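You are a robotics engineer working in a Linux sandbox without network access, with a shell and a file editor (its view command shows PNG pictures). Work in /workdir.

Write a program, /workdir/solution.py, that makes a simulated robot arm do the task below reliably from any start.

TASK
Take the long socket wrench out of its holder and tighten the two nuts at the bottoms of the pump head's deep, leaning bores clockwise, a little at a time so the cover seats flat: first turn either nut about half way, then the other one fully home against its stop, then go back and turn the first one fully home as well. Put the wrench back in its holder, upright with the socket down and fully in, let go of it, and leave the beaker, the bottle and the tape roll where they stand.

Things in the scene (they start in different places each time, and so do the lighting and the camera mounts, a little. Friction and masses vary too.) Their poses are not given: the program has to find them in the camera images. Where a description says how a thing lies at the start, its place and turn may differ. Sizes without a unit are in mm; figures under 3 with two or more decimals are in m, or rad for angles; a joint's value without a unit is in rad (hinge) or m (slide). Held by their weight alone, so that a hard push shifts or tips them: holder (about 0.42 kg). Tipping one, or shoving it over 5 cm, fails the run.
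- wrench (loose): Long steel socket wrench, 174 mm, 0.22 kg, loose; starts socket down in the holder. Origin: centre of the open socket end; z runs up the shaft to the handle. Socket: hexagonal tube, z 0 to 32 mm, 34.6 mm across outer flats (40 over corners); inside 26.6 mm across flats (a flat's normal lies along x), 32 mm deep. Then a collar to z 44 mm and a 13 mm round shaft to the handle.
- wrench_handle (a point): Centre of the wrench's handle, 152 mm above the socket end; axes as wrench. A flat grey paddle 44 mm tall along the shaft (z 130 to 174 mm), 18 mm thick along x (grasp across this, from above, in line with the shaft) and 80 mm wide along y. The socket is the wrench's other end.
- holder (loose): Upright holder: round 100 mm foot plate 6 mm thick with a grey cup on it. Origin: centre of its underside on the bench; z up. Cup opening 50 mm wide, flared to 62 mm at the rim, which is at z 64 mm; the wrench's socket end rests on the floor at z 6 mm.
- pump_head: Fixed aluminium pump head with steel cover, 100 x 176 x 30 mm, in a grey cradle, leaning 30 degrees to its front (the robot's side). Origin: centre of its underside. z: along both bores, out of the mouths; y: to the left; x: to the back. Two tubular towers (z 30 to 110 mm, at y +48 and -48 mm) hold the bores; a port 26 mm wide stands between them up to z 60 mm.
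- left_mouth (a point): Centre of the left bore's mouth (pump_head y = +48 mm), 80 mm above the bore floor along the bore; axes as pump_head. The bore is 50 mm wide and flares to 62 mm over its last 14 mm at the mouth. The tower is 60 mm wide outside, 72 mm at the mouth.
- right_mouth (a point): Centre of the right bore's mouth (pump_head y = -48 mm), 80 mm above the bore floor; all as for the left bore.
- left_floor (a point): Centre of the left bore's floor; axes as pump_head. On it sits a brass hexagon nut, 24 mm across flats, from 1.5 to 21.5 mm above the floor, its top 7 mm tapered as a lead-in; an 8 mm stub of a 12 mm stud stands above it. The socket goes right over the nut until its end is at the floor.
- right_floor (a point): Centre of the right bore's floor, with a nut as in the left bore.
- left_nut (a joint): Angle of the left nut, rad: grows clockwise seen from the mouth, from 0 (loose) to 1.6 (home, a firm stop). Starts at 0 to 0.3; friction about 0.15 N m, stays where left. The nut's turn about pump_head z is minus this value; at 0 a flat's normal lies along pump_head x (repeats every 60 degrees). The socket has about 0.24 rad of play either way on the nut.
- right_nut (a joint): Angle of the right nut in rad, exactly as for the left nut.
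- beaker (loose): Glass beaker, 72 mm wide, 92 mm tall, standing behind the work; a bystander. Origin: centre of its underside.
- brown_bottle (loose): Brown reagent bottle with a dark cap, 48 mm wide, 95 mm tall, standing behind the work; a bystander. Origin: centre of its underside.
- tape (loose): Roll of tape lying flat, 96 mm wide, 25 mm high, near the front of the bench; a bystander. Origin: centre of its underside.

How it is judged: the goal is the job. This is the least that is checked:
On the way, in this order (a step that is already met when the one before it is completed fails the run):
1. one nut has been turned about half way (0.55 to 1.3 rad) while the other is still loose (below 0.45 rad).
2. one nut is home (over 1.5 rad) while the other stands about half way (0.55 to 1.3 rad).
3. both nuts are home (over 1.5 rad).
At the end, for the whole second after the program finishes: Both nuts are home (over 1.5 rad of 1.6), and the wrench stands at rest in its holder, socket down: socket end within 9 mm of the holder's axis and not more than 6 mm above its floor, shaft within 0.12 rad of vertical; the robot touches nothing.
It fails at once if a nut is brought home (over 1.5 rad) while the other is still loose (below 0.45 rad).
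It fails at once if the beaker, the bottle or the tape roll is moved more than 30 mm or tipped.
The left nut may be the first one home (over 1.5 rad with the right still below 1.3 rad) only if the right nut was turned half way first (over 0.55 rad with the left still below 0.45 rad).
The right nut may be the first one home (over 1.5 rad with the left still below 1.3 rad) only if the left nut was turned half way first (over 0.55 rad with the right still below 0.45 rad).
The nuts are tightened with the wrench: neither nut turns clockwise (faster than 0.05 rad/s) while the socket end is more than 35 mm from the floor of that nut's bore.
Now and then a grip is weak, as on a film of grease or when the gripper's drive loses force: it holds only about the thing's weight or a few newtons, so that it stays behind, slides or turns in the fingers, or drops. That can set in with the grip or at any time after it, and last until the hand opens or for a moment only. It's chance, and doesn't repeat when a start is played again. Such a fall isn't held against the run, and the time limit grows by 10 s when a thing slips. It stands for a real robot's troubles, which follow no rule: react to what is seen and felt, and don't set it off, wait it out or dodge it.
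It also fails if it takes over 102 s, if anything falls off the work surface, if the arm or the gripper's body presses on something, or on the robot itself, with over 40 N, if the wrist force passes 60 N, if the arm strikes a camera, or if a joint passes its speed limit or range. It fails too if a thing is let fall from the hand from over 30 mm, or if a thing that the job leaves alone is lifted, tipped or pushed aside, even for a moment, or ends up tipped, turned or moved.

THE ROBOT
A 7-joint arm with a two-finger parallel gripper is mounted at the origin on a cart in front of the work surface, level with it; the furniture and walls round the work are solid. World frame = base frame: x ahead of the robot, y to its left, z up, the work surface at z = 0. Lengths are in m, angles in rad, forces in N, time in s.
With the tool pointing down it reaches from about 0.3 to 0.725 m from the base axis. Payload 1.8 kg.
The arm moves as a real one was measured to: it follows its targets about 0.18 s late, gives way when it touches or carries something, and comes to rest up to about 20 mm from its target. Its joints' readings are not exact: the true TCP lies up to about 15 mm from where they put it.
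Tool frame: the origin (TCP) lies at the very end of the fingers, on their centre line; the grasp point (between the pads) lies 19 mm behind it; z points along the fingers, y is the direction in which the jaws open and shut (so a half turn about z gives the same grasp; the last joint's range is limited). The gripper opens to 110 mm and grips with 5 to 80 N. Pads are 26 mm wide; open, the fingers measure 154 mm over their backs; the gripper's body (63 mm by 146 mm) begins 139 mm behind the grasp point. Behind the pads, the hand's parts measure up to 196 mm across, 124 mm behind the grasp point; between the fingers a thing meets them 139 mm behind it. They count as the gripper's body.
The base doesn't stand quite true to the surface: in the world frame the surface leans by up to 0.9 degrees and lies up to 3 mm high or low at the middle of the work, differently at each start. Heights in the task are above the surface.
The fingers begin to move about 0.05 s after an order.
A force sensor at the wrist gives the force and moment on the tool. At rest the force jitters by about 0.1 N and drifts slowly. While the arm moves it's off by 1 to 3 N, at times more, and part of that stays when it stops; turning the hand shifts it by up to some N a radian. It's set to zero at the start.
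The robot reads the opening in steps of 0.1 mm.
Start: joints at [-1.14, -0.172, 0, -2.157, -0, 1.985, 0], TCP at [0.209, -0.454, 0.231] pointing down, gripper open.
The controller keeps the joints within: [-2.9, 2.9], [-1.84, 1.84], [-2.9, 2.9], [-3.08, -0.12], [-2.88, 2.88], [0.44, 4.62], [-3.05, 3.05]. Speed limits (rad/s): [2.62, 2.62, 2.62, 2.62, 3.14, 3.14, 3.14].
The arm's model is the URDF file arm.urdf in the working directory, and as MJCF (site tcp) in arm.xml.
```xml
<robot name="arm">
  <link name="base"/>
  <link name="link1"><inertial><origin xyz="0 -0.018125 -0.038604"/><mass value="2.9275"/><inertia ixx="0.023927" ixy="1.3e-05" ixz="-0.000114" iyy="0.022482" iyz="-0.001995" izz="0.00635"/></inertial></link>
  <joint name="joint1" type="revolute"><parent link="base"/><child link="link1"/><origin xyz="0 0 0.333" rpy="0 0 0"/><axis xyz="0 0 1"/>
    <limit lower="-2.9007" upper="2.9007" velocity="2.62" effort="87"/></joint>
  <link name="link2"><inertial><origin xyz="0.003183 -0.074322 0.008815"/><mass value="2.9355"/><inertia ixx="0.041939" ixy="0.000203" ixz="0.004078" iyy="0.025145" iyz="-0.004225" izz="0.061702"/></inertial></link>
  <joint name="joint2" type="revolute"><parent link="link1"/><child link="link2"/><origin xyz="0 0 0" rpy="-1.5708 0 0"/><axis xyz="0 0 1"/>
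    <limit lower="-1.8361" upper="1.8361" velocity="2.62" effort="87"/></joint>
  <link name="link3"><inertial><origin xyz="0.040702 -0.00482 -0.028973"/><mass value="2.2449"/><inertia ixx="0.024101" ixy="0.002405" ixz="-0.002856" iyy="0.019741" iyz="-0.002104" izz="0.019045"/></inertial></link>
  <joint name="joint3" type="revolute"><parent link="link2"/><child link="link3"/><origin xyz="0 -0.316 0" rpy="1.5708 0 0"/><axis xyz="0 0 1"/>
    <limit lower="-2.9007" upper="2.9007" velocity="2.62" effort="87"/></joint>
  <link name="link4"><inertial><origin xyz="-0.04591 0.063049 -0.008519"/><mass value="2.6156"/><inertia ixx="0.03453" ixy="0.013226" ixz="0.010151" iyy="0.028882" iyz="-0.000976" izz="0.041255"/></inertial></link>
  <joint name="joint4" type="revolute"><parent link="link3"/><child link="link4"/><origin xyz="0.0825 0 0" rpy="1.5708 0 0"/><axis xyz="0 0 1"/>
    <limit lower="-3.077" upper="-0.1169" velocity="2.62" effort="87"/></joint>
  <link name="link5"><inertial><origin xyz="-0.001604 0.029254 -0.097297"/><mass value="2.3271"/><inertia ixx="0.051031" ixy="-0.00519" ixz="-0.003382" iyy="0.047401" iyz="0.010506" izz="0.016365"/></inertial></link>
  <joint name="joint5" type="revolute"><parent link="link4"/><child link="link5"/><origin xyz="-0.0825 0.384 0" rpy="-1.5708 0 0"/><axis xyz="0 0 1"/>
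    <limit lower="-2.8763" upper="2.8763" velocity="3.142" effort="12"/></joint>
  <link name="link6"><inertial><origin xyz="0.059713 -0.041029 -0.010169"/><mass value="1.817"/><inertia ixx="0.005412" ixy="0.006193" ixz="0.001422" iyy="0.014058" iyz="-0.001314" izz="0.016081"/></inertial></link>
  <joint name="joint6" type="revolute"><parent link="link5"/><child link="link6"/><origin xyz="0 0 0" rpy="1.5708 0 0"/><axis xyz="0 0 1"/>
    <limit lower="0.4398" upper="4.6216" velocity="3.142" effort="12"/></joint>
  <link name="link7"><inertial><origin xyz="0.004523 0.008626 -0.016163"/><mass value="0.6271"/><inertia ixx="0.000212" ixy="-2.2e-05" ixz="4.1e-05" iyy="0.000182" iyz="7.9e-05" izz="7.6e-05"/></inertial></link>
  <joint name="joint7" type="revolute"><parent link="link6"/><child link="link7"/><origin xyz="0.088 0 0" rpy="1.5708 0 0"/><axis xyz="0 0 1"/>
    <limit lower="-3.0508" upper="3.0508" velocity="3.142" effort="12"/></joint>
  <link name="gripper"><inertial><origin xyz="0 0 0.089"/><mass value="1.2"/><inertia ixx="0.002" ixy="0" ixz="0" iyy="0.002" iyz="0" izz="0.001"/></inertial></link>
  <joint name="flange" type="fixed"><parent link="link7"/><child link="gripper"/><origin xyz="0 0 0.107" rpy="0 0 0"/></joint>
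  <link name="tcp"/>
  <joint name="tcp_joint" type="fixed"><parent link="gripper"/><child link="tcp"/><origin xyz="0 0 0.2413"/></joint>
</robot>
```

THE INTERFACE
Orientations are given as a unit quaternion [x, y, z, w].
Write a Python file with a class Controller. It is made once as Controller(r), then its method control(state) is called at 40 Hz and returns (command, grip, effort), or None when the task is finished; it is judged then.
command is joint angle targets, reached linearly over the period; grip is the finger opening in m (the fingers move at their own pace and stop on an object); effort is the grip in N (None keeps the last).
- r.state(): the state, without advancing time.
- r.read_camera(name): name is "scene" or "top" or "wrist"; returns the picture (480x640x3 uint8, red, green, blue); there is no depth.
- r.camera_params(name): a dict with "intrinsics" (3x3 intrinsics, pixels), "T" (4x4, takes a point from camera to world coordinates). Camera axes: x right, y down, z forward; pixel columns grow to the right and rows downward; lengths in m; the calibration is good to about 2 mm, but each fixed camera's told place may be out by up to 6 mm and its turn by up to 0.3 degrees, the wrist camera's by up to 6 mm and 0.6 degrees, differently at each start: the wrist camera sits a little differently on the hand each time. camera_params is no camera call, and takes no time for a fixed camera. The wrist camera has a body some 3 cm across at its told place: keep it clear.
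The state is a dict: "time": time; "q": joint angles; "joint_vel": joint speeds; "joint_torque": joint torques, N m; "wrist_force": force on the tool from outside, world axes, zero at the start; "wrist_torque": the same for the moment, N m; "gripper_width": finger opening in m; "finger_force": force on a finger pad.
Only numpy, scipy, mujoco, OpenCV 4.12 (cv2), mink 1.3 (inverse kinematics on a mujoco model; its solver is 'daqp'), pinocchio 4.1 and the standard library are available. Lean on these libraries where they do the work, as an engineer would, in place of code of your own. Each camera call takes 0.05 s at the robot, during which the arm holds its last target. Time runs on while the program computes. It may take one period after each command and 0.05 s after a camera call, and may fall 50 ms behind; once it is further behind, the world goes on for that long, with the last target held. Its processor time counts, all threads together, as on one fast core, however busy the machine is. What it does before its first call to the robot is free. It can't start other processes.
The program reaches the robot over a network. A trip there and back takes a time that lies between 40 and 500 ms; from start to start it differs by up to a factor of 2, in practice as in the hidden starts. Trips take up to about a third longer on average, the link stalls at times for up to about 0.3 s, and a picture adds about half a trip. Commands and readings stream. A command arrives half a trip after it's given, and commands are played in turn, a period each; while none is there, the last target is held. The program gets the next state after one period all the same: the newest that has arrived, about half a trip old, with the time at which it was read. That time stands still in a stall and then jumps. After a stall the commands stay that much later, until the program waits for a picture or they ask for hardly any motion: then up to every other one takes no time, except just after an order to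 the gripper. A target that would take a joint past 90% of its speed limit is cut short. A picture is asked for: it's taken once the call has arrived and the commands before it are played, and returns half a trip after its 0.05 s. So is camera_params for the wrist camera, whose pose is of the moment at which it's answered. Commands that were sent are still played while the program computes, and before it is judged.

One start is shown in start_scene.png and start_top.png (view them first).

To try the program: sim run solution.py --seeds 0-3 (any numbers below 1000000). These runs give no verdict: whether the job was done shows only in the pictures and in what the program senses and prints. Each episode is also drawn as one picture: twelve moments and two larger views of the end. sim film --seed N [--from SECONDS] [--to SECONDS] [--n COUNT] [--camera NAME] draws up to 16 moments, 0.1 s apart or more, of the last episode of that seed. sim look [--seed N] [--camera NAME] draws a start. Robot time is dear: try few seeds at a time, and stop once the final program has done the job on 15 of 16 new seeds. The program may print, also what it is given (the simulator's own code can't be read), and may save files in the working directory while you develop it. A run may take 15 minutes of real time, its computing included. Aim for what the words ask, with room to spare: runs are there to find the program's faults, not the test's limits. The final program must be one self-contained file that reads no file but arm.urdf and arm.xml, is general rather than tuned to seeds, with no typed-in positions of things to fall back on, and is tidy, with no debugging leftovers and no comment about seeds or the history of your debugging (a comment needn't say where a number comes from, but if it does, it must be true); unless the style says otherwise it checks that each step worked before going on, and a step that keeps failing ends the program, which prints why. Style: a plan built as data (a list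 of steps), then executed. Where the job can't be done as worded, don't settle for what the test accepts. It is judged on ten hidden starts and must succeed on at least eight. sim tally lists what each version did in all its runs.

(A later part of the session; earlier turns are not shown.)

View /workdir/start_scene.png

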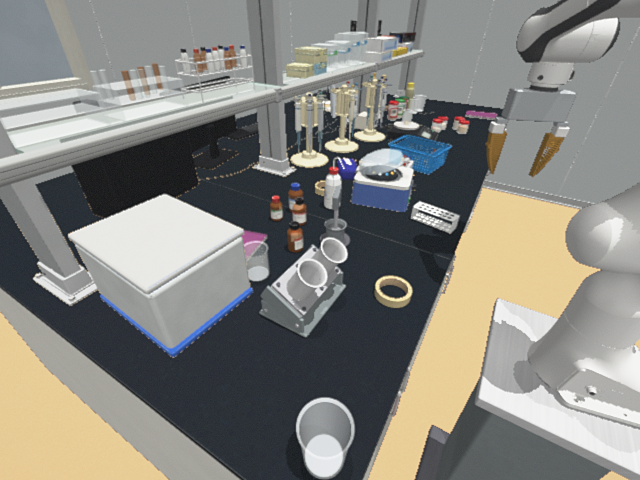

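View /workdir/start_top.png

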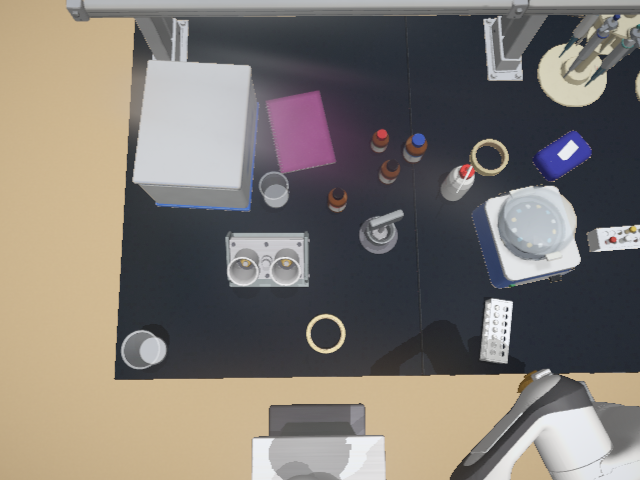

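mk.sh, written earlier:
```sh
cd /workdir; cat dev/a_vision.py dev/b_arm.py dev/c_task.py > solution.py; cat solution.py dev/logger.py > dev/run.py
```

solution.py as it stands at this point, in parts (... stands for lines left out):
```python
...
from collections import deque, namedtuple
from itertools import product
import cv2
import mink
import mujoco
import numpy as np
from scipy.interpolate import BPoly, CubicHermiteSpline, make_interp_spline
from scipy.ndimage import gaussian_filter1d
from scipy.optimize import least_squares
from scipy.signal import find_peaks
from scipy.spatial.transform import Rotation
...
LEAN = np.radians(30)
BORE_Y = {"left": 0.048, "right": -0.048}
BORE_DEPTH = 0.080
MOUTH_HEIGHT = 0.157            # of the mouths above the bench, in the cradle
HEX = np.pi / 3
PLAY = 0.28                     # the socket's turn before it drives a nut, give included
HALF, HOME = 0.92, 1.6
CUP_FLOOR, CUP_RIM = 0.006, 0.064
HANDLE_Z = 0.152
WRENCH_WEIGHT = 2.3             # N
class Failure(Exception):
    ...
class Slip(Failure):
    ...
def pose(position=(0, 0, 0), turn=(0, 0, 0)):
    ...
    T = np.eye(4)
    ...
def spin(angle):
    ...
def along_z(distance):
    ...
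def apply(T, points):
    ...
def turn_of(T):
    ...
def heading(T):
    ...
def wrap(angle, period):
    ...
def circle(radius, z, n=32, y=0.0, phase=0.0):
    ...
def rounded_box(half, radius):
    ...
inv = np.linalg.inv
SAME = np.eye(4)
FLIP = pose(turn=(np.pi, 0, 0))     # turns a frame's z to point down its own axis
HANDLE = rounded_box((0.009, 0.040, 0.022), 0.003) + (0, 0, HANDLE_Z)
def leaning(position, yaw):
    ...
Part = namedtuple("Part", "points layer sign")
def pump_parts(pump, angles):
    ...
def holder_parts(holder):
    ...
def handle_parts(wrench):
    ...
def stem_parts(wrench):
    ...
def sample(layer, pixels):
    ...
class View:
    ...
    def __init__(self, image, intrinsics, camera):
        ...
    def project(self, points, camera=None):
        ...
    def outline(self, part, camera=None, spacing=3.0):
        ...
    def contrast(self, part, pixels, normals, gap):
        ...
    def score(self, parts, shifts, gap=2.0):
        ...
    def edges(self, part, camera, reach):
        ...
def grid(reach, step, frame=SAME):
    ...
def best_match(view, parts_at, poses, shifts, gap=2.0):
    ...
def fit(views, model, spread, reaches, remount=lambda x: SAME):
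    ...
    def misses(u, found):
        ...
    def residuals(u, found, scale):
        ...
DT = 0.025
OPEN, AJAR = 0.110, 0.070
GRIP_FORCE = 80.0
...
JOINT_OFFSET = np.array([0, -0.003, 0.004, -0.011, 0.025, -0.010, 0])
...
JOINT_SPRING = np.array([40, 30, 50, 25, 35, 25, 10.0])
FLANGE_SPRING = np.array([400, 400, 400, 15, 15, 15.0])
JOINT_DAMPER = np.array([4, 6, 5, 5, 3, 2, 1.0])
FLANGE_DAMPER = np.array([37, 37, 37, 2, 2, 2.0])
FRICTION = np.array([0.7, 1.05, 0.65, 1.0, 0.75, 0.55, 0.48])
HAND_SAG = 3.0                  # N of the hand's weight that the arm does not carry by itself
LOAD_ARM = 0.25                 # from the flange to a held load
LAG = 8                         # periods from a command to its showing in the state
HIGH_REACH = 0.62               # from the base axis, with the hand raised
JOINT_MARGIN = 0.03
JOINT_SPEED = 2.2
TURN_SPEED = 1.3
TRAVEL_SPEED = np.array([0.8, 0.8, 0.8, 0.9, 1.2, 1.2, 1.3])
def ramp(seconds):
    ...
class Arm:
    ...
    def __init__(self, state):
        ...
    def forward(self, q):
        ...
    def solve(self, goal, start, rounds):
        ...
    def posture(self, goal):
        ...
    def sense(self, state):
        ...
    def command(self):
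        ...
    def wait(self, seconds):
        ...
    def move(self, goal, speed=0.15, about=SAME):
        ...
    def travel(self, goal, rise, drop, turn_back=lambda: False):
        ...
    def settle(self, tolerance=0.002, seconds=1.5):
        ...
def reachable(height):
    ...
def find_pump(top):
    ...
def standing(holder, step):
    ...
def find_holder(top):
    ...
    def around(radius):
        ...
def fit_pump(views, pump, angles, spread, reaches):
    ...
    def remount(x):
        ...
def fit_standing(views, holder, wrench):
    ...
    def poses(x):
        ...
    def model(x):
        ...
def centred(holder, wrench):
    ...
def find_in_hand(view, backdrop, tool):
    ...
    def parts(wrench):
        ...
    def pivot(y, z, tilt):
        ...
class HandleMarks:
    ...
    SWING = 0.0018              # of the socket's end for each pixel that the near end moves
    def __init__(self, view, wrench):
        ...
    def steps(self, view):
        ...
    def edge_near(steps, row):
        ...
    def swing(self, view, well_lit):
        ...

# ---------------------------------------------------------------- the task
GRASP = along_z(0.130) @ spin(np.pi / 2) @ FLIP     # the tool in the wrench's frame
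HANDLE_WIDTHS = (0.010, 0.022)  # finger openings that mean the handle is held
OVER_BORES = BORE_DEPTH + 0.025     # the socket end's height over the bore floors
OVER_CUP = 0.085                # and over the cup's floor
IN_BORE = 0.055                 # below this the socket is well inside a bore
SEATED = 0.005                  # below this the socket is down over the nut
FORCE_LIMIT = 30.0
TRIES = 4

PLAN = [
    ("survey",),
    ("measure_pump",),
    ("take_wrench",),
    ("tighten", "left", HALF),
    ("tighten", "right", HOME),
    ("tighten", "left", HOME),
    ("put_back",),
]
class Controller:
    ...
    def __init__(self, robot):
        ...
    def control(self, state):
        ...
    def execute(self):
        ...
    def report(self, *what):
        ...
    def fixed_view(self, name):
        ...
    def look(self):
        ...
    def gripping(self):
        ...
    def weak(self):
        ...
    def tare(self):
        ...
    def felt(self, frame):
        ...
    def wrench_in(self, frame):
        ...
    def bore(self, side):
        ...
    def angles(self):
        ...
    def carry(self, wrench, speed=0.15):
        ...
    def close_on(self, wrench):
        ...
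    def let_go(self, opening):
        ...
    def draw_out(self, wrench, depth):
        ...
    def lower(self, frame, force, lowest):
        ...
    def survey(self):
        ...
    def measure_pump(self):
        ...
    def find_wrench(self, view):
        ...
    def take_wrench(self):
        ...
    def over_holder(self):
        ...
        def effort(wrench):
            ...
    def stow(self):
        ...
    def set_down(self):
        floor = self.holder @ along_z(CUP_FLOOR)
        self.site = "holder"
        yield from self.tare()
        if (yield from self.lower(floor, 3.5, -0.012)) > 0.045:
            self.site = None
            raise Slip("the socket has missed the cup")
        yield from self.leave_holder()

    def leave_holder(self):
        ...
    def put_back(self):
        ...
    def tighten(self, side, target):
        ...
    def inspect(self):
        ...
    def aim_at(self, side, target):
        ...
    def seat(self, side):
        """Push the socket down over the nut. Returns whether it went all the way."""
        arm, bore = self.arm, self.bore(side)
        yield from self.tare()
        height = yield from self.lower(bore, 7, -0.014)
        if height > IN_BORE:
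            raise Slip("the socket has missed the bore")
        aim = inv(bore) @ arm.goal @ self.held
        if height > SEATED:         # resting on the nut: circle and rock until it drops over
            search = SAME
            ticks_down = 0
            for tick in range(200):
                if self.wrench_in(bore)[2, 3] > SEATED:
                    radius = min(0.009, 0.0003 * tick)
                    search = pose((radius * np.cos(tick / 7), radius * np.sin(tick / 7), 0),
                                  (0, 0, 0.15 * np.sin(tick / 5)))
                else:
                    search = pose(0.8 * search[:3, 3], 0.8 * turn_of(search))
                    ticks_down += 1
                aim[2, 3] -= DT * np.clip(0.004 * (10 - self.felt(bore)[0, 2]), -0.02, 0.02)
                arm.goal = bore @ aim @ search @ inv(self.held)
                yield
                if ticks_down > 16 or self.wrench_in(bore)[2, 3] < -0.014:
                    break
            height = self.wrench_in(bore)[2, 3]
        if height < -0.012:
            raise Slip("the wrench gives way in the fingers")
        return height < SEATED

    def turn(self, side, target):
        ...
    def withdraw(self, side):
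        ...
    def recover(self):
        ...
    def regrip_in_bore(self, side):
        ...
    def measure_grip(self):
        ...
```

```bash
cd /workdir; python - <<'E'
def rep(a,b,n=1):
    global s
    assert s.count(a)==n,(a,s.count(a)); s=s.replace(a,b)
s=open('dev/c_task.py').read()
rep('''SEATED = 0.005                  # below this the socket is down over the nut
''','''SEATED = 0.009                  # below this it is down over the nut
TOO_DEEP = -0.016               # and below this the wrench must have slid up the fingers
''')
rep("self.lower(bore, 7, -0.014)","self.lower(bore, 7, TOO_DEEP)")
rep("[2, 3] < -0.014:","[2, 3] < TOO_DEEP:")
rep("if height < -0.012:","if height < TOO_DEEP + 0.002:")
rep("self.lower(floor, 3.5, -0.012)) > 0.045:","self.lower(floor, 3.5, TOO_DEEP)) > 0.02:")
rep("ticks_down > 16","ticks_down > 24")
open('dev/c_task.py','w').write(s)
E
sh dev/mk.sh; awk 'length>100' solution.py; sed -n '1,60p;215,350p;505,1060p' solution.py | head -c 29000
```

```bash
cd /workdir; sed -n '/def aim_at/,$p' solution.py; sim run solution.py --seeds 100-103
```

```text
"""Tighten the pump head's two nuts in stages with the socket wrench, then put it back.

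The top camera finds the pump head and the holder roughly; the wrist camera then fits their
outlines from close by. The socket is seated and the nuts' stops are found by feel, and every
turn is checked by reading the nut's angle from a picture. PLAN lists the steps.
"""
from collections import deque, namedtuple
from itertools import product

import cv2
import mink
import mujoco
import numpy as np
from scipy.interpolate import BPoly, CubicHermiteSpline, make_interp_spline
from scipy.ndimage import gaussian_filter1d
from scipy.optimize import least_squares
from scipy.signal import find_peaks
from scipy.spatial.transform import Rotation

cv2.setNumThreads(1)

# ---------------------------------------------------------------- the things (m, rad)
LEAN = np.radians(30)
BORE_Y = {"left": 0.048, "right": -0.048}
BORE_DEPTH = 0.080
MOUTH_HEIGHT = 0.157            # of the mouths above the bench, in the cradle
HEX = np.pi / 3
PLAY = 0.28                     # the socket's turn before it drives a nut, give included
HALF, HOME = 0.92, 1.6
CUP_FLOOR, CUP_RIM = 0.006, 0.064
HANDLE_Z = 0.152
WRENCH_WEIGHT = 2.3             # N


class Failure(Exception):
    """A step did not work."""


class Slip(Failure):
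    """The wrench has moved in the hand or left it."""


# ---------------------------------------------------------------- geometry
def pose(position=(0, 0, 0), turn=(0, 0, 0)):
    """The 4x4 transform for a position and a rotation vector."""
    T = np.eye(4)
    T[:3, :3] = cv2.Rodrigues(np.array(turn, float))[0]
    T[:3, 3] = position
    return T


def spin(angle):
    return pose(turn=(0, 0, angle))


def along_z(distance):
    return pose((0, 0, distance))


def apply(T, points):

    model(x) gives the parts, and remount(x) a correction to the camera's pose. Returns x and,
    for each part, the share of its outline that then lies on an edge.
    """
    spread = np.array(spread, float)

    def misses(u, found):
        parts, mount = model(u * spread), remount(u * spread)
        return [((view.project(weights @ parts[i].points, view.camera @ mount) - pixels)
                 * normals).sum(1) for view, i, weights, normals, pixels, _ in found]

    def residuals(u, found, scale):
        miss = np.concatenate(misses(u, found)) / scale
        return np.r_[np.sign(miss) * np.sqrt(np.log1p(miss ** 2)) * scale, u]

    u = np.zeros(len(spread))
    for reach in reaches:
        parts, mount = model(u * spread), remount(u * spread)
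        found = [(view, i, *view.edges(part, view.camera @ mount, reach))
                 for view in views for i, part in enumerate(parts)]
        u = least_squares(residuals, u, args=(found, reach / 3), max_nfev=6, ftol=1e-3).x
    shares = [np.sum(abs(miss) < 1) / f[-1] for miss, f in zip(misses(u, found), found)]
    return u * spread, np.reshape(shares, (len(views), -1)).mean(0)


# ---------------------------------------------------------------- the arm
DT = 0.025
OPEN, AJAR = 0.110, 0.070
GRIP_FORCE = 80.0
# True joint angles less their readings, fitted to wrist pictures of the work from many poses.
JOINT_OFFSET = np.array([0, -0.003, 0.004, -0.011, 0.025, -0.010, 0])
# The arm behaves as a joint spring and a flange spring, with dampers, against dry friction.
JOINT_SPRING = np.array([40, 30, 50, 25, 35, 25, 10.0])
FLANGE_SPRING = np.array([400, 400, 400, 15, 15, 15.0])
JOINT_DAMPER = np.array([4, 6, 5, 5, 3, 2, 1.0])
FLANGE_DAMPER = np.array([37, 37, 37, 2, 2, 2.0])
FRICTION = np.array([0.7, 1.05, 0.65, 1.0, 0.75, 0.55, 0.48])
HAND_SAG = 3.0                  # N of the hand's weight that the arm does not carry by itself
LOAD_ARM = 0.25                 # from the flange to a held load
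LAG = 8                         # periods from a command to its showing in the state
HIGH_REACH = 0.62               # from the base axis, with the hand raised
JOINT_MARGIN = 0.03
JOINT_SPEED = 2.2
TURN_SPEED = 1.3
TRAVEL_SPEED = np.array([0.8, 0.8, 0.8, 0.9, 1.2, 1.2, 1.3])


def ramp(seconds):
    """Shares of a way from 0 to 1, one for each period, starting and ending gently."""
    u = np.linspace(0, 1, round((seconds + 0.3) / DT) + 1)[1:]
    return u - 0.8 * np.sin(2 * np.pi * u) / (2 * np.pi)


class Arm:
    """Makes the TCP follow `goal`, by choosing targets that cancel lag, sag and friction."""

    def __init__(self, state):
        self.model = mujoco.MjModel.from_xml_path("arm.xml")
        self.kinematics = mink.Configuration(self.model)
        self.task = mink.FrameTask("tcp", "site", 1.0, 1.0, lm_damping=1e-3)
        self.elbow = mink.PostureTask(self.model, cost=[0, 0, 0.02, 0, 0, 0, 0])
        self.elbow.set_target(np.zeros(7))
        self.limits = [mink.ConfigurationLimit(self.model, min_distance_from_limits=0.05)]
        self.state = state
        self.q = state["q"] + JOINT_OFFSET
        self.sent = deque([self.q] * LAG, LAG)
        self.speed = np.zeros(7)
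        self.trim = np.zeros(7)
        self.goal = self.tcp = self.forward(self.q)
        self.fresh = True
        self.opening = OPEN
        self.load = 0.0
        self.yielding = False       # in contact: do not fight what holds the tool off its goal

    def forward(self, q):
        self.kinematics.update(q)
        return self.kinematics.get_transform_frame_to_world("tcp", "site").as_matrix()

    def solve(self, goal, start, rounds):
        self.kinematics.update(start)
        self.task.set_target(mink.SE3.from_matrix(goal))
        for _ in range(rounds):
            step = mink.solve_ik(self.kinematics, [self.task, self.elbow], 1.0, "daqp",
                                 damping=1e-6, limits=self.limits)
            self.kinematics.integrate_inplace(step, 1.0)
        return self.kinematics.q

    def posture(self, goal):
        """Joint angles for any goal over the bench, with the elbow up."""
        guess = np.array([np.arctan2(goal[1, 3], goal[0, 3]), -0.2, 0, -2.3, 0, 2.2, 0])
        twist = heading(inv(self.forward(guess)) @ goal)
        q = self.solve(goal @ spin(-twist), guess, 15)
        return np.r_[q[:6], wrap(q[6] + twist, 2 * np.pi)]

    def sense(self, state):
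        self.fresh = state["time"] > self.state["time"]
        self.state = state
        self.tcp = self.forward(state["q"] + JOINT_OFFSET)

    def command(self):
        step = np.clip((self.solve(self.goal, self.q, 1) - self.q) / DT, -JOINT_SPEED, JOINT_SPEED)
        self.q = self.q + step * DT
        self.speed += 0.5 * (step - self.speed)
        J = np.zeros((6, 7))
        mujoco.mj_jacBody(self.model, self.kinematics.data, J[:3], J[3:],
                          self.model.body("gripper").id)
        spring = np.diag(JOINT_SPRING) + J.T * FLANGE_SPRING @ J
        damper = np.diag(JOINT_DAMPER) + J.T * FLANGE_DAMPER @ J
        lever = np.cross(LOAD_ARM * self.goal[:3, 2], (0, 0, self.load))
        weight = J.T @ np.r_[0, 0, HAND_SAG + self.load, lever]

        error = np.zeros(7) if self.yielding else self.sent[0] - JOINT_OFFSET - self.state["q"]
        self.sent.append(self.q)
        if self.yielding or abs(self.speed[:6]).max() > 0.03:
            self.trim *= 0.9
        elif self.fresh:
            stuck = (abs(self.state["joint_vel"]) < 0.012) & (abs(error) > 0.001)
            self.trim = np.clip(self.trim + DT * stuck * np.clip(error / 0.003, -1, 1), -1, 1)
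        slide = np.clip(self.speed / 0.01 + error / 0.002, -1, 1)
        torque = weight + self.trim + FRICTION * slide + damper @ self.speed
        low, high = self.model.jnt_range.T
        target = np.clip(self.q + np.linalg.solve(spring, torque),
                         low + JOINT_MARGIN, high - JOINT_MARGIN)
        return target - JOINT_OFFSET, self.opening, GRIP_FORCE

    def wait(self, seconds):
        for _ in range(round(seconds / DT)):
            yield

    def move(self, goal, speed=0.15, about=SAME):
        """Take the frame `about` (on the tool) to a pose near by, in a straight line."""
        start = self.goal @ about
        roll = self.posture(goal @ inv(about))[6] - self.q[6]
        tilt = turn_of(inv(self.goal @ spin(roll)) @ goal @ inv(about))
        shift = (goal - start)[:3, 3]
        first = self.goal
    if score < 0.3:
        raise Failure("the wrench is not seen in the hand")
    x, _ = fit([view], lambda x: parts(wrench @ pivot(*x)), [0.003, 0.003, 0.03], (2, 2))
    return wrench @ pivot(*x)


class HandleMarks:
    """The two ends of the held handle's top face in the wrist picture.

    Sliding in the fingers moves the far end, and pivoting moves the near end.
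    """
    SWING = 0.0018              # of the socket's end for each pixel that the near end moves

    def __init__(self, view, wrench):
        ends = view.project(apply(wrench, np.array([(0, 0.039, 0.173), (0, -0.039, 0.173)])))
        self.column, near, far = int(ends[0, 0]), int(ends[0, 1]), int(ends[1, 1])
        steps = self.steps(view)
        self.far = far - 11 + steps[far - 11:far + 12].argmax()
        self.near = self.last = self.edge_near(steps, near + self.far - far - 1)

    def steps(self, view):
        """For each row, the step in brightness across the handle's middle."""
        strip = view.layers["light"][:, self.column - 11:self.column + 12]
        return np.r_[0, np.median(abs(strip[3:] - strip[:-3]), axis=1), 0, 0]

    @staticmethod
    def edge_near(steps, row):
        """The nearest edge within six rows, if there is one."""
        peaks = find_peaks(gaussian_filter1d(steps, 1.0), height=0.05)[0]
        return min(peaks[abs(peaks - row) <= 6], key=lambda peak: abs(peak - row), default=None)

    def swing(self, view, well_lit):
        """How far the socket's end has swung along the tool's x. Raises Slip if it is much."""
        steps = self.steps(view)
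        if (steps[self.far - 2:self.far + 3].max() < 0.04
                and steps[self.far - 15:self.far + 16].max() > 0.15):
            raise Slip("the handle has slid between the fingers")
        if self.near is None:
            return None
        near = self.edge_near(steps, self.last)
        if near is None and not well_lit:
            return None
        if near is None or abs(near - self.near) > 6:
            raise Slip("the handle has turned between the fingers")
        self.last = near
        return self.SWING * (near - self.near) if abs(near - self.near) > 1 else 0.0


# ---------------------------------------------------------------- the task
GRASP = along_z(0.130) @ spin(np.pi / 2) @ FLIP     # the tool in the wrench's frame
HANDLE_WIDTHS = (0.010, 0.022)  # finger openings that mean the handle is held
OVER_BORES = BORE_DEPTH + 0.025     # the socket end's height over the bore floors
OVER_CUP = 0.085                # and over the cup's floor
IN_BORE = 0.055                 # below this the socket is well inside a bore
SEATED = 0.009                  # below this it is down over the nut
TOO_DEEP = -0.016               # and below this the wrench must have slid up the fingers
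FORCE_LIMIT = 30.0
TRIES = 4

PLAN = [
    ("survey",),
    ("measure_pump",),
    ("take_wrench",),
    ("tighten", "left", HALF),
    ("tighten", "right", HOME),
    ("tighten", "left", HOME),
    ("put_back",),
]


class Controller:
    """Runs PLAN. Steps are generators that yield once per control period."""

    def __init__(self, robot):
        self.robot = robot
        wrist = robot.camera_params("wrist")
        self.arm = Arm(robot.state())
        self.intrinsics = np.array(wrist["intrinsics"])
        self.mount = inv(self.arm.forward(self.arm.state["q"])) @ wrist["T"]
        self.pump = self.holder = None
        self.nuts = dict.fromkeys(BORE_Y, 0.15)
        self.nuts_seen = False      # whether those angles come from the last look at the nuts
        self.backdrop = None        # the scene camera's view at the start
        self.stood = None           # the holder and the wrench as they were first found
        self.held = None            # the wrench in the tool's frame, while it is held
        self.gripped = None         # the same as it was when the fingers closed
        self.marks = None
        self.site = "holder"        # what the socket is in or right over; None in between
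        self.at_pump = False
        self.slipped = False
        self.feel = deque(maxlen=4)
        self.zero = np.zeros(6)
        self.steps = self.execute()

    def control(self, state):
        self.arm.sense(state)
        self.feel.append(np.r_[state["wrist_force"], state["wrist_torque"]])
        try:
            if self.held is not None and not self.gripping():
                self.held = None
                self.steps.throw(Slip("the fingers have lost their hold on the handle"))
            elif np.linalg.norm(np.median(self.feel, axis=0)[:3]) > FORCE_LIMIT:
                self.report("stopping: the hand has run into something")
                return None
            else:
                next(self.steps)
        except StopIteration:
            return None
        return self.arm.command()

    def execute(self):
        for name, *args in PLAN:
            for _ in range(TRIES):
                try:
                    if self.slipped:
                        yield from self.recover()
                    yield from getattr(self, name)(*args)
                    break
                except Failure as why:
                    self.report(name, *args, "failed:", why)
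                    self.slipped |= isinstance(why, Slip)
            else:
                self.report("stopping:", name, "keeps failing")
                return
        self.report("done: both nuts are home and the wrench is back in its holder")

    def report(self, *what):
        print(f"{self.arm.state['time']:5.1f} s:", *what)

    # ---- senses
    def fixed_view(self, name):
        params = self.robot.camera_params(name)
        return View(self.robot.read_camera(name), np.array(params["intrinsics"]),
                    np.array(params["T"]))

    def look(self):
        """A wrist picture, which also shows whether a held wrench has moved."""
        image = self.robot.read_camera("wrist")
        self.arm.sense(self.robot.state())
        view = View(image, self.intrinsics, self.arm.tcp @ self.mount)
        if self.held is not None and self.marks:
            # Only at the pump head is the handle sure to show its near end.
            swing = self.marks.swing(view, well_lit=self.at_pump)
            if swing is not None:
                self.held = pose((swing, 0, 0)) @ self.gripped
        return view

    def gripping(self):
        return HANDLE_WIDTHS[0] < self.arm.state["gripper_width"] < HANDLE_WIDTHS[1]

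    def weak(self):
        return self.arm.state["finger_force"] < 0.5 * GRIP_FORCE

    def tare(self):
        yield from self.arm.wait(self.feel.maxlen * DT)
        self.zero = np.mean(self.feel, axis=0)

    def felt(self, frame):
        """Force and moment since the last tare, in a frame's axes."""
        return (np.mean(self.feel, axis=0) - self.zero).reshape(2, 3) @ frame[:3, :3]

    def wrench_in(self, frame):
        return inv(frame) @ self.arm.tcp @ self.held

    def bore(self, side):
        return self.pump @ pose((0, BORE_Y[side], 0))

    def angles(self):
        return np.array(list(self.nuts.values()))

    # ---- the hand
    def carry(self, wrench, speed=0.15):
        yield from self.arm.move(wrench, speed, about=self.held)

    def close_on(self, wrench):
        """Grip the handle of the wrench, which stands at the given pose."""
        arm = self.arm
        arm.yielding, arm.opening = True, 0.0
        for _ in range(60):
            yield
            if arm.state["finger_force"] > 0.8 * GRIP_FORCE:
                break
        yield from arm.wait(0.15)
        arm.yielding = False
        if not self.gripping():
            raise Slip("the fingers did not close on the handle")
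        self.marks = None
        self.held = self.gripped = inv(GRASP)   # the pads square it up, but it is free along them
        self.held[[0, 2], 3] = (inv(arm.tcp) @ wrench)[[0, 2], 3]
        arm.load = WRENCH_WEIGHT

    def let_go(self, opening):
        arm = self.arm
        self.held = None
        arm.goal, arm.load, arm.yielding = arm.tcp, 0.0, True
        yield from arm.wait(0.3)
        arm.opening = opening
        for _ in range(60):
            yield
            if arm.state["gripper_width"] > opening - 0.01:
                break
        arm.yielding = False

    def draw_out(self, wrench, depth):
        """Pull the wrench out along its axis. A weak grip is caught while it is still inside."""
        self.arm.yielding = False
        for _ in self.carry(wrench, 0.11):
            if self.weak() and self.wrench_in(wrench)[2, 3] < -depth:
                raise Slip("the grip is weak")
            yield

    def lower(self, frame, force, lowest):
        """Lower the wrench along a frame's axis until it is resisted, giving way sideways.

        Returns the height at which the socket's end came to a stop.
        """
        arm = self.arm
        aim = inv(frame) @ arm.goal @ self.held
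        line = aim[:2, 3].copy()
        while aim[2, 3] > lowest - 0.02 and self.wrench_in(frame)[2, 3] > lowest:
            push = self.felt(frame)[0]
            if push[2] > force:
                break
            give = DT * 0.003 * (push[:2] - np.clip(push[:2], -1.5, 1.5))
            line += give
            drift = self.wrench_in(frame)[:2, 3] - line
            aim[:2, 3] = np.clip(aim[:2, 3] + give - 1.2 * DT * drift, line - 0.004, line + 0.004)
            aim[2, 3] -= DT * np.interp(aim[2, 3], (0.005, 0.035), (0.022, 0.06))
            arm.goal = frame @ aim @ inv(self.held)
            arm.yielding = aim[2, 3] < 0.02
            yield
        return self.wrench_in(frame)[2, 3]

    # ---- finding the work
    def survey(self):
        yield
        top = self.fixed_view("top")
        self.pump, self.holder = find_pump(top), find_holder(top)
        self.backdrop = self.fixed_view("scene")

    def measure_pump(self):
        """Look into the bores with the hand turned three ways, which also trues the camera."""
        above = self.pump @ along_z(BORE_DEPTH + 0.09) @ FLIP
        views = []
        yield from self.arm.travel(above @ spin(-0.9), 0.10, 0.12)
        for roll in (-0.9, 0, 0.9):
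            if views:
                yield from self.arm.move(above @ spin(roll))
            yield from self.arm.settle(0.006)
            views.append(self.look())
        guesses = [self.pump @ pose((0, 0, z), (0, 0, yaw))
                   for z in (-0.01, 0.01) for yaw in (-0.08, 0, 0.08)]
        pump, _ = best_match(views[1], lambda T: pump_parts(T, self.angles()), guesses,
                             grid(0.036, 0.002, self.pump))
        spread = (0.02, 0.02, 0.1)
        pump, angles, _, _ = fit_pump(views[1:2], pump, self.angles(), spread, (8, 4))
        pump, angles, remount, shares = fit_pump(views, pump, angles, spread, (12, 7, 4, 2))
        if shares.min() < 0.4:
            raise Failure("the bores and nuts are not seen clearly")
        self.pump, self.mount = pump, self.mount @ remount
        self.nuts = dict(zip(BORE_Y, angles))

    def find_wrench(self, view):
        """The holder and the wrench standing in it, from a wrist picture."""
        holder, _ = best_match(view, holder_parts, [self.holder], grid(0.04, 0.002))
        wrench, _ = best_match(view, handle_parts, standing(holder, 0.06), grid(0.014, 0.002))
        wrench = min(wrench, wrench @ spin(np.pi),
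                     key=lambda T: abs(self.arm.posture(T @ GRASP)[6]))
        return fit_standing([view], holder, wrench)

    # ---- the holder
    def take_wrench(self):
        arm = self.arm
        arm.opening = AJAR
        if self.stood is None:
            bearing = np.arctan2(self.holder[1, 3], self.holder[0, 3])
            yield from arm.travel(self.holder @ along_z(0.235) @ spin(bearing) @ FLIP, 0.02, 0.03)
        yield from arm.settle(0.01)
        views = [self.look()]
        holder, wrench = self.find_wrench(views[0])
        yield from arm.move(wrench @ along_z(OVER_CUP) @ GRASP)
        yield from arm.settle(0.004)
        views.append(self.look())
        self.holder, wrench = fit_standing(views, holder, wrench)
        if self.stood is None:
            wrench = centred(self.holder, wrench)
            self.stood = self.holder, wrench
        yield from arm.move(wrench @ GRASP, 0.12)
        yield from arm.settle()
        yield from self.close_on(wrench)
        self.marks = HandleMarks(self.look(), arm.tcp @ self.held)
        yield from self.draw_out(wrench @ along_z(OVER_CUP), 0)
        yield from arm.settle(0.01)
        self.look()
        self.site = None

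    def over_holder(self):
        """The pose for the held wrench over the holder that the arm takes most easily."""
        arm = self.arm

        def effort(wrench):
            tool = wrench @ inv(self.held)
            q = arm.posture(tool)
            out_of_reach = abs(arm.forward(q) - tool).max()
            return 1000 * out_of_reach + abs(q[6] - arm.q[6]) + abs(q[6]) + 3 * abs(q[3] + 2)

        return min((self.holder @ along_z(CUP_FLOOR + OVER_CUP) @ spin(yaw)
                    for yaw in np.arange(12) * np.pi / 6), key=effort)

    def stow(self):
        """Stand the wrench, which hangs over the holder, in it and draw the hand back."""
        arm = self.arm
        yield from arm.settle(0.003)
        view = self.look()
        holder, _ = best_match(view, holder_parts, [self.holder], grid(0.014, 0.002))
        x, shares = fit([view], lambda x: holder_parts(pose((*x, 0)) @ holder), [0.01] * 2, (3, 2))
        if shares[0] > 0.35:
            shift = pose((*x, 0)) @ holder @ inv(self.holder)
            self.holder = shift @ self.holder
            yield from arm.move(shift @ arm.goal)
        yield from self.set_down()

    def set_down(self):
        floor = self.holder @ along_z(CUP_FLOOR)
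        self.site = "holder"
        yield from self.tare()
        if (yield from self.lower(floor, 3.5, TOO_DEEP)) > 0.02:
            self.site = None
            raise Slip("the socket has missed the cup")
        yield from self.leave_holder()

    def leave_holder(self):
        arm = self.arm
        yield from self.let_go(AJAR)
        yaw = heading(inv(self.holder) @ arm.goal @ inv(GRASP))
        height = CUP_FLOOR + OVER_CUP + 0.01
        yield from arm.move(self.holder @ along_z(height) @ spin(yaw) @ GRASP)

    def put_back(self):
        """Put the wrench into its holder, and see that it stands there."""
        if self.held is not None:
            self.at_pump = False
            yield from self.arm.travel(self.over_holder() @ inv(self.held), 0.08, 0.16)
            yield from self.stow()
        yield from self.arm.settle(0.01)
        holder, wrench = self.find_wrench(self.look())
        if np.hypot(*(inv(holder) @ wrench)[:2, 3]) > 0.014:
            yield from self.take_wrench()
            raise Failure("the wrench was leaning in its holder")

    # ---- the nuts
    def tighten(self, side, target):
        """Turn a nut on to the target angle, unless it is seen to be there."""
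        enough = target - (0.05 if target == HOME else 0.2)
        if self.held is None:
            yield from self.take_wrench()
        if not (self.at_pump and self.nuts_seen):
            yield from self.inspect()
        if self.nuts[side] < enough:
            yield from self.aim_at(side, target)
            if (yield from self.seat(side)):
                yield from self.turn(side, target)
            yield from self.withdraw(side)
            yield from self.inspect()
        if not enough <= self.nuts[side] < target + 0.3:
            raise Failure(f"the nut stands at {self.nuts[side]:.2f} rad")
        self.report(f"the {side} nut stands at {self.nuts[side]:.2f} rad")

    def inspect(self):
        """Hold the wrench over and between the bores, and read both nuts' angles."""
        between = self.pump @ along_z(OVER_BORES) @ spin(-np.pi / 2)
        if self.at_pump:
            yield from self.carry(between)
        elif not (yield from self.arm.travel(between @ inv(self.held), 0.18, 0.08, self.weak)):
            yield from self.arm.settle(0.005)
            self.look()
            self.site = "holder"
            raise Slip("the grip is weak")
        self.at_pump = True
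        yield from self.arm.settle(0.005)
        view = self.look()
        spread = (0.01, 0.004, 0.02)
        pump, _, _, _ = fit_pump([view], self.pump, self.angles(), spread, (8, 3))
        # A hexagon repeats every sixth of a turn, and a nut may lag the hand but not lead it.
        tries = np.minimum(self.angles(), 1.4) + np.arange(-0.65, 0.36, 0.08)[:, None]
        scores = np.array([[view.score([nut], np.zeros((1, 3)), 0.7)[0]
                            for nut in pump_parts(pump, angles)[::2]] for angles in tries])
        pump, angles, _, shares = fit_pump([view], pump, tries[scores.argmax(0), [0, 1]],
                                           spread, (2, 2, 2))
        if shares.min() < 0.45:
            self.nuts_seen = False
            raise Failure("the nuts are not seen clearly")
        self.pump, self.nuts, self.nuts_seen = pump, dict(zip(BORE_Y, angles)), True

    def aim_at(self, side, target):
        """Line the socket up with a nut's flats, leaving the wrist room for the turn."""
        arm = self.arm
        room = 2.6 - (target - self.nuts[side] + PLAY) - HEX / 2
        yaw = heading(self.wrench_in(self.pump)) + max(arm.q[6] - room, 0)
        over = along_z(OVER_BORES - 0.008) @ spin(yaw + wrap(-self.nuts[side] - yaw, HEX))
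        yield from self.carry(self.bore(side) @ over)
        self.site = side
        yield from arm.settle(0.003)
        pump, _, _, shares = fit_pump([self.look()], self.pump, self.angles(),
                                      (0.01, 0.002, 0.005), (8, 5, 3, 2))
        if shares.mean() > 0.45:
            self.pump = pump
            yield from self.carry(self.bore(side) @ over)

    def seat(self, side):
        """Push the socket down over the nut. Returns whether it went all the way."""
        arm, bore = self.arm, self.bore(side)
        yield from self.tare()
        height = yield from self.lower(bore, 7, TOO_DEEP)
        if height > IN_BORE:
            raise Slip("the socket has missed the bore")
        aim = inv(bore) @ arm.goal @ self.held
        if height > SEATED:         # resting on the nut: circle and rock until it drops over
            search = SAME
            ticks_down = 0
            for tick in range(200):
                if self.wrench_in(bore)[2, 3] > SEATED:
                    radius = min(0.009, 0.0003 * tick)
                    search = pose((radius * np.cos(tick / 7), radius * np.sin(tick / 7), 0),
                                  (0, 0, 0.15 * np.sin(tick / 5)))
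                else:
                    search = pose(0.8 * search[:3, 3], 0.8 * turn_of(search))
                    ticks_down += 1
                aim[2, 3] -= DT * np.clip(0.004 * (10 - self.felt(bore)[0, 2]), -0.02, 0.02)
                arm.goal = bore @ aim @ search @ inv(self.held)
                yield
                if ticks_down > 24 or self.wrench_in(bore)[2, 3] < TOO_DEEP:
                    break
            height = self.wrench_in(bore)[2, 3]
        if height < TOO_DEEP + 0.002:
            raise Slip("the wrench gives way in the fingers")
        return height < SEATED

    def turn(self, side, target):
        """Turn clockwise to the target; going home, creep up until the stop is felt."""
        arm, bore, start = self.arm, self.bore(side), self.nuts[side]
        first = inv(bore) @ arm.goal @ self.held
        first[:3, 3] = self.wrench_in(bore)[:3, 3] - (0, 0, 0.002)
        needed = target - start + PLAY
        brisk = needed - 0.15 if target == HOME else needed
        asked = turned = 0.0
        running = np.inf            # the least moment felt while the nut turns
        for _ in range(280):
            turned += wrap(heading(first) - heading(self.wrench_in(bore)) - turned, 2 * np.pi)
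            moment = self.felt(bore)[1, 2]
            if turned > PLAY + 0.06:
                running = min(running, moment)
            if moment > 0.07:
                self.nuts[side] = np.clip(start + turned - PLAY, self.nuts[side], HOME)
            if target == HOME:
                stop_felt = turned > needed - 0.1 and moment > running + 0.11
                if stop_felt or turned > needed + 0.13:
                    break
            elif turned > needed - 0.04:
                break
            if asked < brisk:
                asked = min(asked + 0.9 * DT, brisk)
            elif asked < turned + 0.09:
                asked += 0.2 * DT
            arm.goal = bore @ first @ spin(-asked) @ inv(self.held)
            yield
        first[:3, 3] = self.wrench_in(bore)[:3, 3]
        yi
```

```text
    def aim_at(self, side, target):
        """Line the socket up with a nut's flats, leaving the wrist room for the turn."""
        arm = self.arm
        room = 2.6 - (target - self.nuts[side] + PLAY) - HEX / 2
        yaw = heading(self.wrench_in(self.pump)) + max(arm.q[6] - room, 0)
        over = along_z(OVER_BORES - 0.008) @ spin(yaw + wrap(-self.nuts[side] - yaw, HEX))
        yield from self.carry(self.bore(side) @ over)
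        self.site = side
        yield from arm.settle(0.003)
        pump, _, _, shares = fit_pump([self.look()], self.pump, self.angles(),
                                      (0.01, 0.002, 0.005), (8, 5, 3, 2))
        if shares.mean() > 0.45:
            self.pump = pump
            yield from self.carry(self.bore(side) @ over)

    def seat(self, side):
        """Push the socket down over the nut. Returns whether it went all the way."""
        arm, bore = self.arm, self.bore(side)
        yield from self.tare()
        height = yield from self.lower(bore, 7, TOO_DEEP)
        if height > IN_BORE:
            raise Slip("the socket has missed the bore")
        aim = inv(bore) @ arm.goal @ self.held
        if height > SEATED:         # resting on the nut: circle and rock until it drops over
            search = SAME
            ticks_down = 0
            for tick in range(200):
                if self.wrench_in(bore)[2, 3] > SEATED:
                    radius = min(0.009, 0.0003 * tick)
                    search = pose((radius * np.cos(tick / 7), radius * np.sin(tick / 7), 0),
                                  (0, 0, 0.15 * np.sin(tick / 5)))
                else:
                    search = pose(0.8 * search[:3, 3], 0.8 * turn_of(search))
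                    ticks_down += 1
                aim[2, 3] -= DT * np.clip(0.004 * (10 - self.felt(bore)[0, 2]), -0.02, 0.02)
                arm.goal = bore @ aim @ search @ inv(self.held)
                yield
                if ticks_down > 24 or self.wrench_in(bore)[2, 3] < TOO_DEEP:
                    break
            height = self.wrench_in(bore)[2, 3]
        if height < TOO_DEEP + 0.002:
            raise Slip("the wrench gives way in the fingers")
        return height < SEATED

    def turn(self, side, target):
        """Turn clockwise to the target; going home, creep up until the stop is felt."""
        arm, bore, start = self.arm, self.bore(side), self.nuts[side]
        first = inv(bore) @ arm.goal @ self.held
        first[:3, 3] = self.wrench_in(bore)[:3, 3] - (0, 0, 0.002)
        needed = target - start + PLAY
        brisk = needed - 0.15 if target == HOME else needed
        asked = turned = 0.0
        running = np.inf            # the least moment felt while the nut turns
        for _ in range(280):
            turned += wrap(heading(first) - heading(self.wrench_in(bore)) - turned, 2 * np.pi)
            moment = self.felt(bore)[1, 2]
            if turned > PLAY + 0.06:
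                running = min(running, moment)
            if moment > 0.07:
                self.nuts[side] = np.clip(start + turned - PLAY, self.nuts[side], HOME)
            if target == HOME:
                stop_felt = turned > needed - 0.1 and moment > running + 0.11
                if stop_felt or turned > needed + 0.13:
                    break
            elif turned > needed - 0.04:
                break
            if asked < brisk:
                asked = min(asked + 0.9 * DT, brisk)
            elif asked < turned + 0.09:
                asked += 0.2 * DT
            arm.goal = bore @ first @ spin(-asked) @ inv(self.held)
            yield
        first[:3, 3] = self.wrench_in(bore)[:3, 3]
        yield from self.carry(bore @ first @ spin(0.8 * PLAY - turned))

    def withdraw(self, side):
        arm, bore = self.arm, self.bore(side)
        yaw = heading(inv(bore) @ arm.goal @ self.held)
        yield from self.draw_out(bore @ along_z(OVER_BORES) @ spin(yaw), OVER_BORES - IN_BORE)
        yield from arm.settle(0.01)
        self.look()
        self.site = None

    # ---- after a slip
    def recover(self):
        """Get the wrench back into its holder, from where it can be gripped afresh."""
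        arm = self.arm
        self.marks, self.at_pump, arm.yielding = None, False, False
        socket = inv(self.holder) @ arm.tcp @ inv(GRASP)
        if self.held is None and np.hypot(*socket[:2, 3]) < 0.04:
            self.site = "holder"
        if self.site in BORE_Y:
            if self.held is None or self.wrench_in(self.pump)[2, 3] < IN_BORE:
                yield from self.regrip_in_bore(self.site)
            yield from arm.move(arm.goal @ along_z(-0.04), 0.1)
            yield from arm.wait(0.2)
            self.site = None
        if self.held is not None and self.site is None:
            yield from self.measure_grip()
            yield from self.carry(self.over_holder())
            yield from self.stow()
        elif self.held is not None:
            yield from self.set_down()
        elif self.site == "holder":
            yield from self.leave_holder()
        else:
            raise Failure("the wrench has fallen onto the bench")
        self.slipped = False

    def regrip_in_bore(self, side):
        """Take a fresh hold of the wrench where it leans in a bore, and draw it out."""
        arm, bore = self.arm, self.bore(side)
        yaw = heading(inv(bore) @ arm.goal @ inv(GRASP))
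        if self.held is not None:
            yield from self.lower(bore, 7, 0)
        yield from self.let_go(OPEN)
        wrench = bore @ spin(yaw)
        wrench = wrench @ pose((0, -0.04 * wrench[2, 1], 0))    # the handle sags downhill
        yield from arm.move(wrench @ GRASP, 0.1)
        yield from arm.settle(0.004)
        yield from self.close_on(wrench)
        yield from self.draw_out(wrench @ along_z(OVER_BORES), OVER_BORES - IN_BORE + 0.005)

    def measure_grip(self):
        """Show the wrench to the scene camera, near the holder, to learn how it is held now."""
        arm = self.arm
        place = self.holder[:3, 3] + (-0.09, 0, 0.15)
        sight = place - self.backdrop.camera[:3, 3]
        shown = pose(place, (0, 0, np.arctan2(sight[1], sight[0]))) @ GRASP
        yield from arm.travel(shown, 0.10, 0.10)
        yield from arm.settle(0.005)
        view = self.fixed_view("scene")
        # The first sight of the holder and the handle ties this camera to the arm's readings.
        holder, wrench = self.stood
        shift, _ = best_match(
            self.backdrop,
            lambda T: holder_parts(holder) + handle_parts(wrench) + stem_parts(wrench)[:1],
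            [SAME], grid(0.03, 0.001, view.camera), 1.0)
        view.camera = inv(shift) @ view.camera
        self.held = inv(arm.tcp) @ find_in_hand(view, self.backdrop, arm.tcp)
seed 100: ran (62.88 s, 0.82 s of it while the program computed)
  peaks (forces smoothed over 0.04 s; joint_speed as a share of its limit): {'wrist_N': 9.33, 'joint_speed': 0.61}
  printed:
     30.8 s: the left nut stands at 0.91 rad
     42.3 s: the right nut stands at 1.60 rad
     52.8 s: the left nut stands at 1.60 rad
     61.5 s: done: both nuts are home and the wrench is back in its holder
seed 101: ran (60.7 s, 0.72 s of it while the program computed)
  peaks (forces smoothed over 0.04 s; joint_speed as a share of its limit): {'wrist_N': 10.46, 'joint_speed': 0.6}
  printed:
     28.7 s: the left nut stands at 0.89 rad
     40.5 s: the right nut stands at 1.61 rad
     51.2 s: the left nut stands at 1.60 rad
     59.3 s: done: both nuts are home and the wrench is back in its holder
seed 102: ran (63.83 s, 0.77 s of it while the program computed)
  peaks (forces smoothed over 0.04 s; joint_speed as a share of its limit): {'wrist_N': 9.19, 'joint_speed': 0.61}
  printed:
     12.5 s: take_wrench failed: the grip is weak
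     32.4 s: the left nut stands at 0.88 rad
     43.8 s: the right nut stands at 1.62 rad
     54.1 s: the left nut stands at 1.61 rad
     62.4 s: done: both nuts are home and the wrench is back in its holder
seed 103: ran (58.33 s, 0.63 s of it while the program computed)
  peaks (forces smoothed over 0.04 s; joint_speed as a share of its limit): {'wrist_N': 9.27, 'joint_speed': 0.61}
  printed:
     27.8 s: the left nut stands at 0.88 rad
     38.5 s: the right nut stands at 1.61 rad
     48.7 s: the left nut stands at 1.60 rad
     56.9 s: done: both nuts are home and the wrench is back in its holder
seed 100 drawn, picture: /workdir/pics/film_58_100.png
seed 101 drawn, picture: /workdir/pics/film_58_101.png
seed 102 drawn, picture: /workdir/pics/film_58_102.png
seed 103 drawn, picture: /workdir/pics/film_58_103.png
4 run
```

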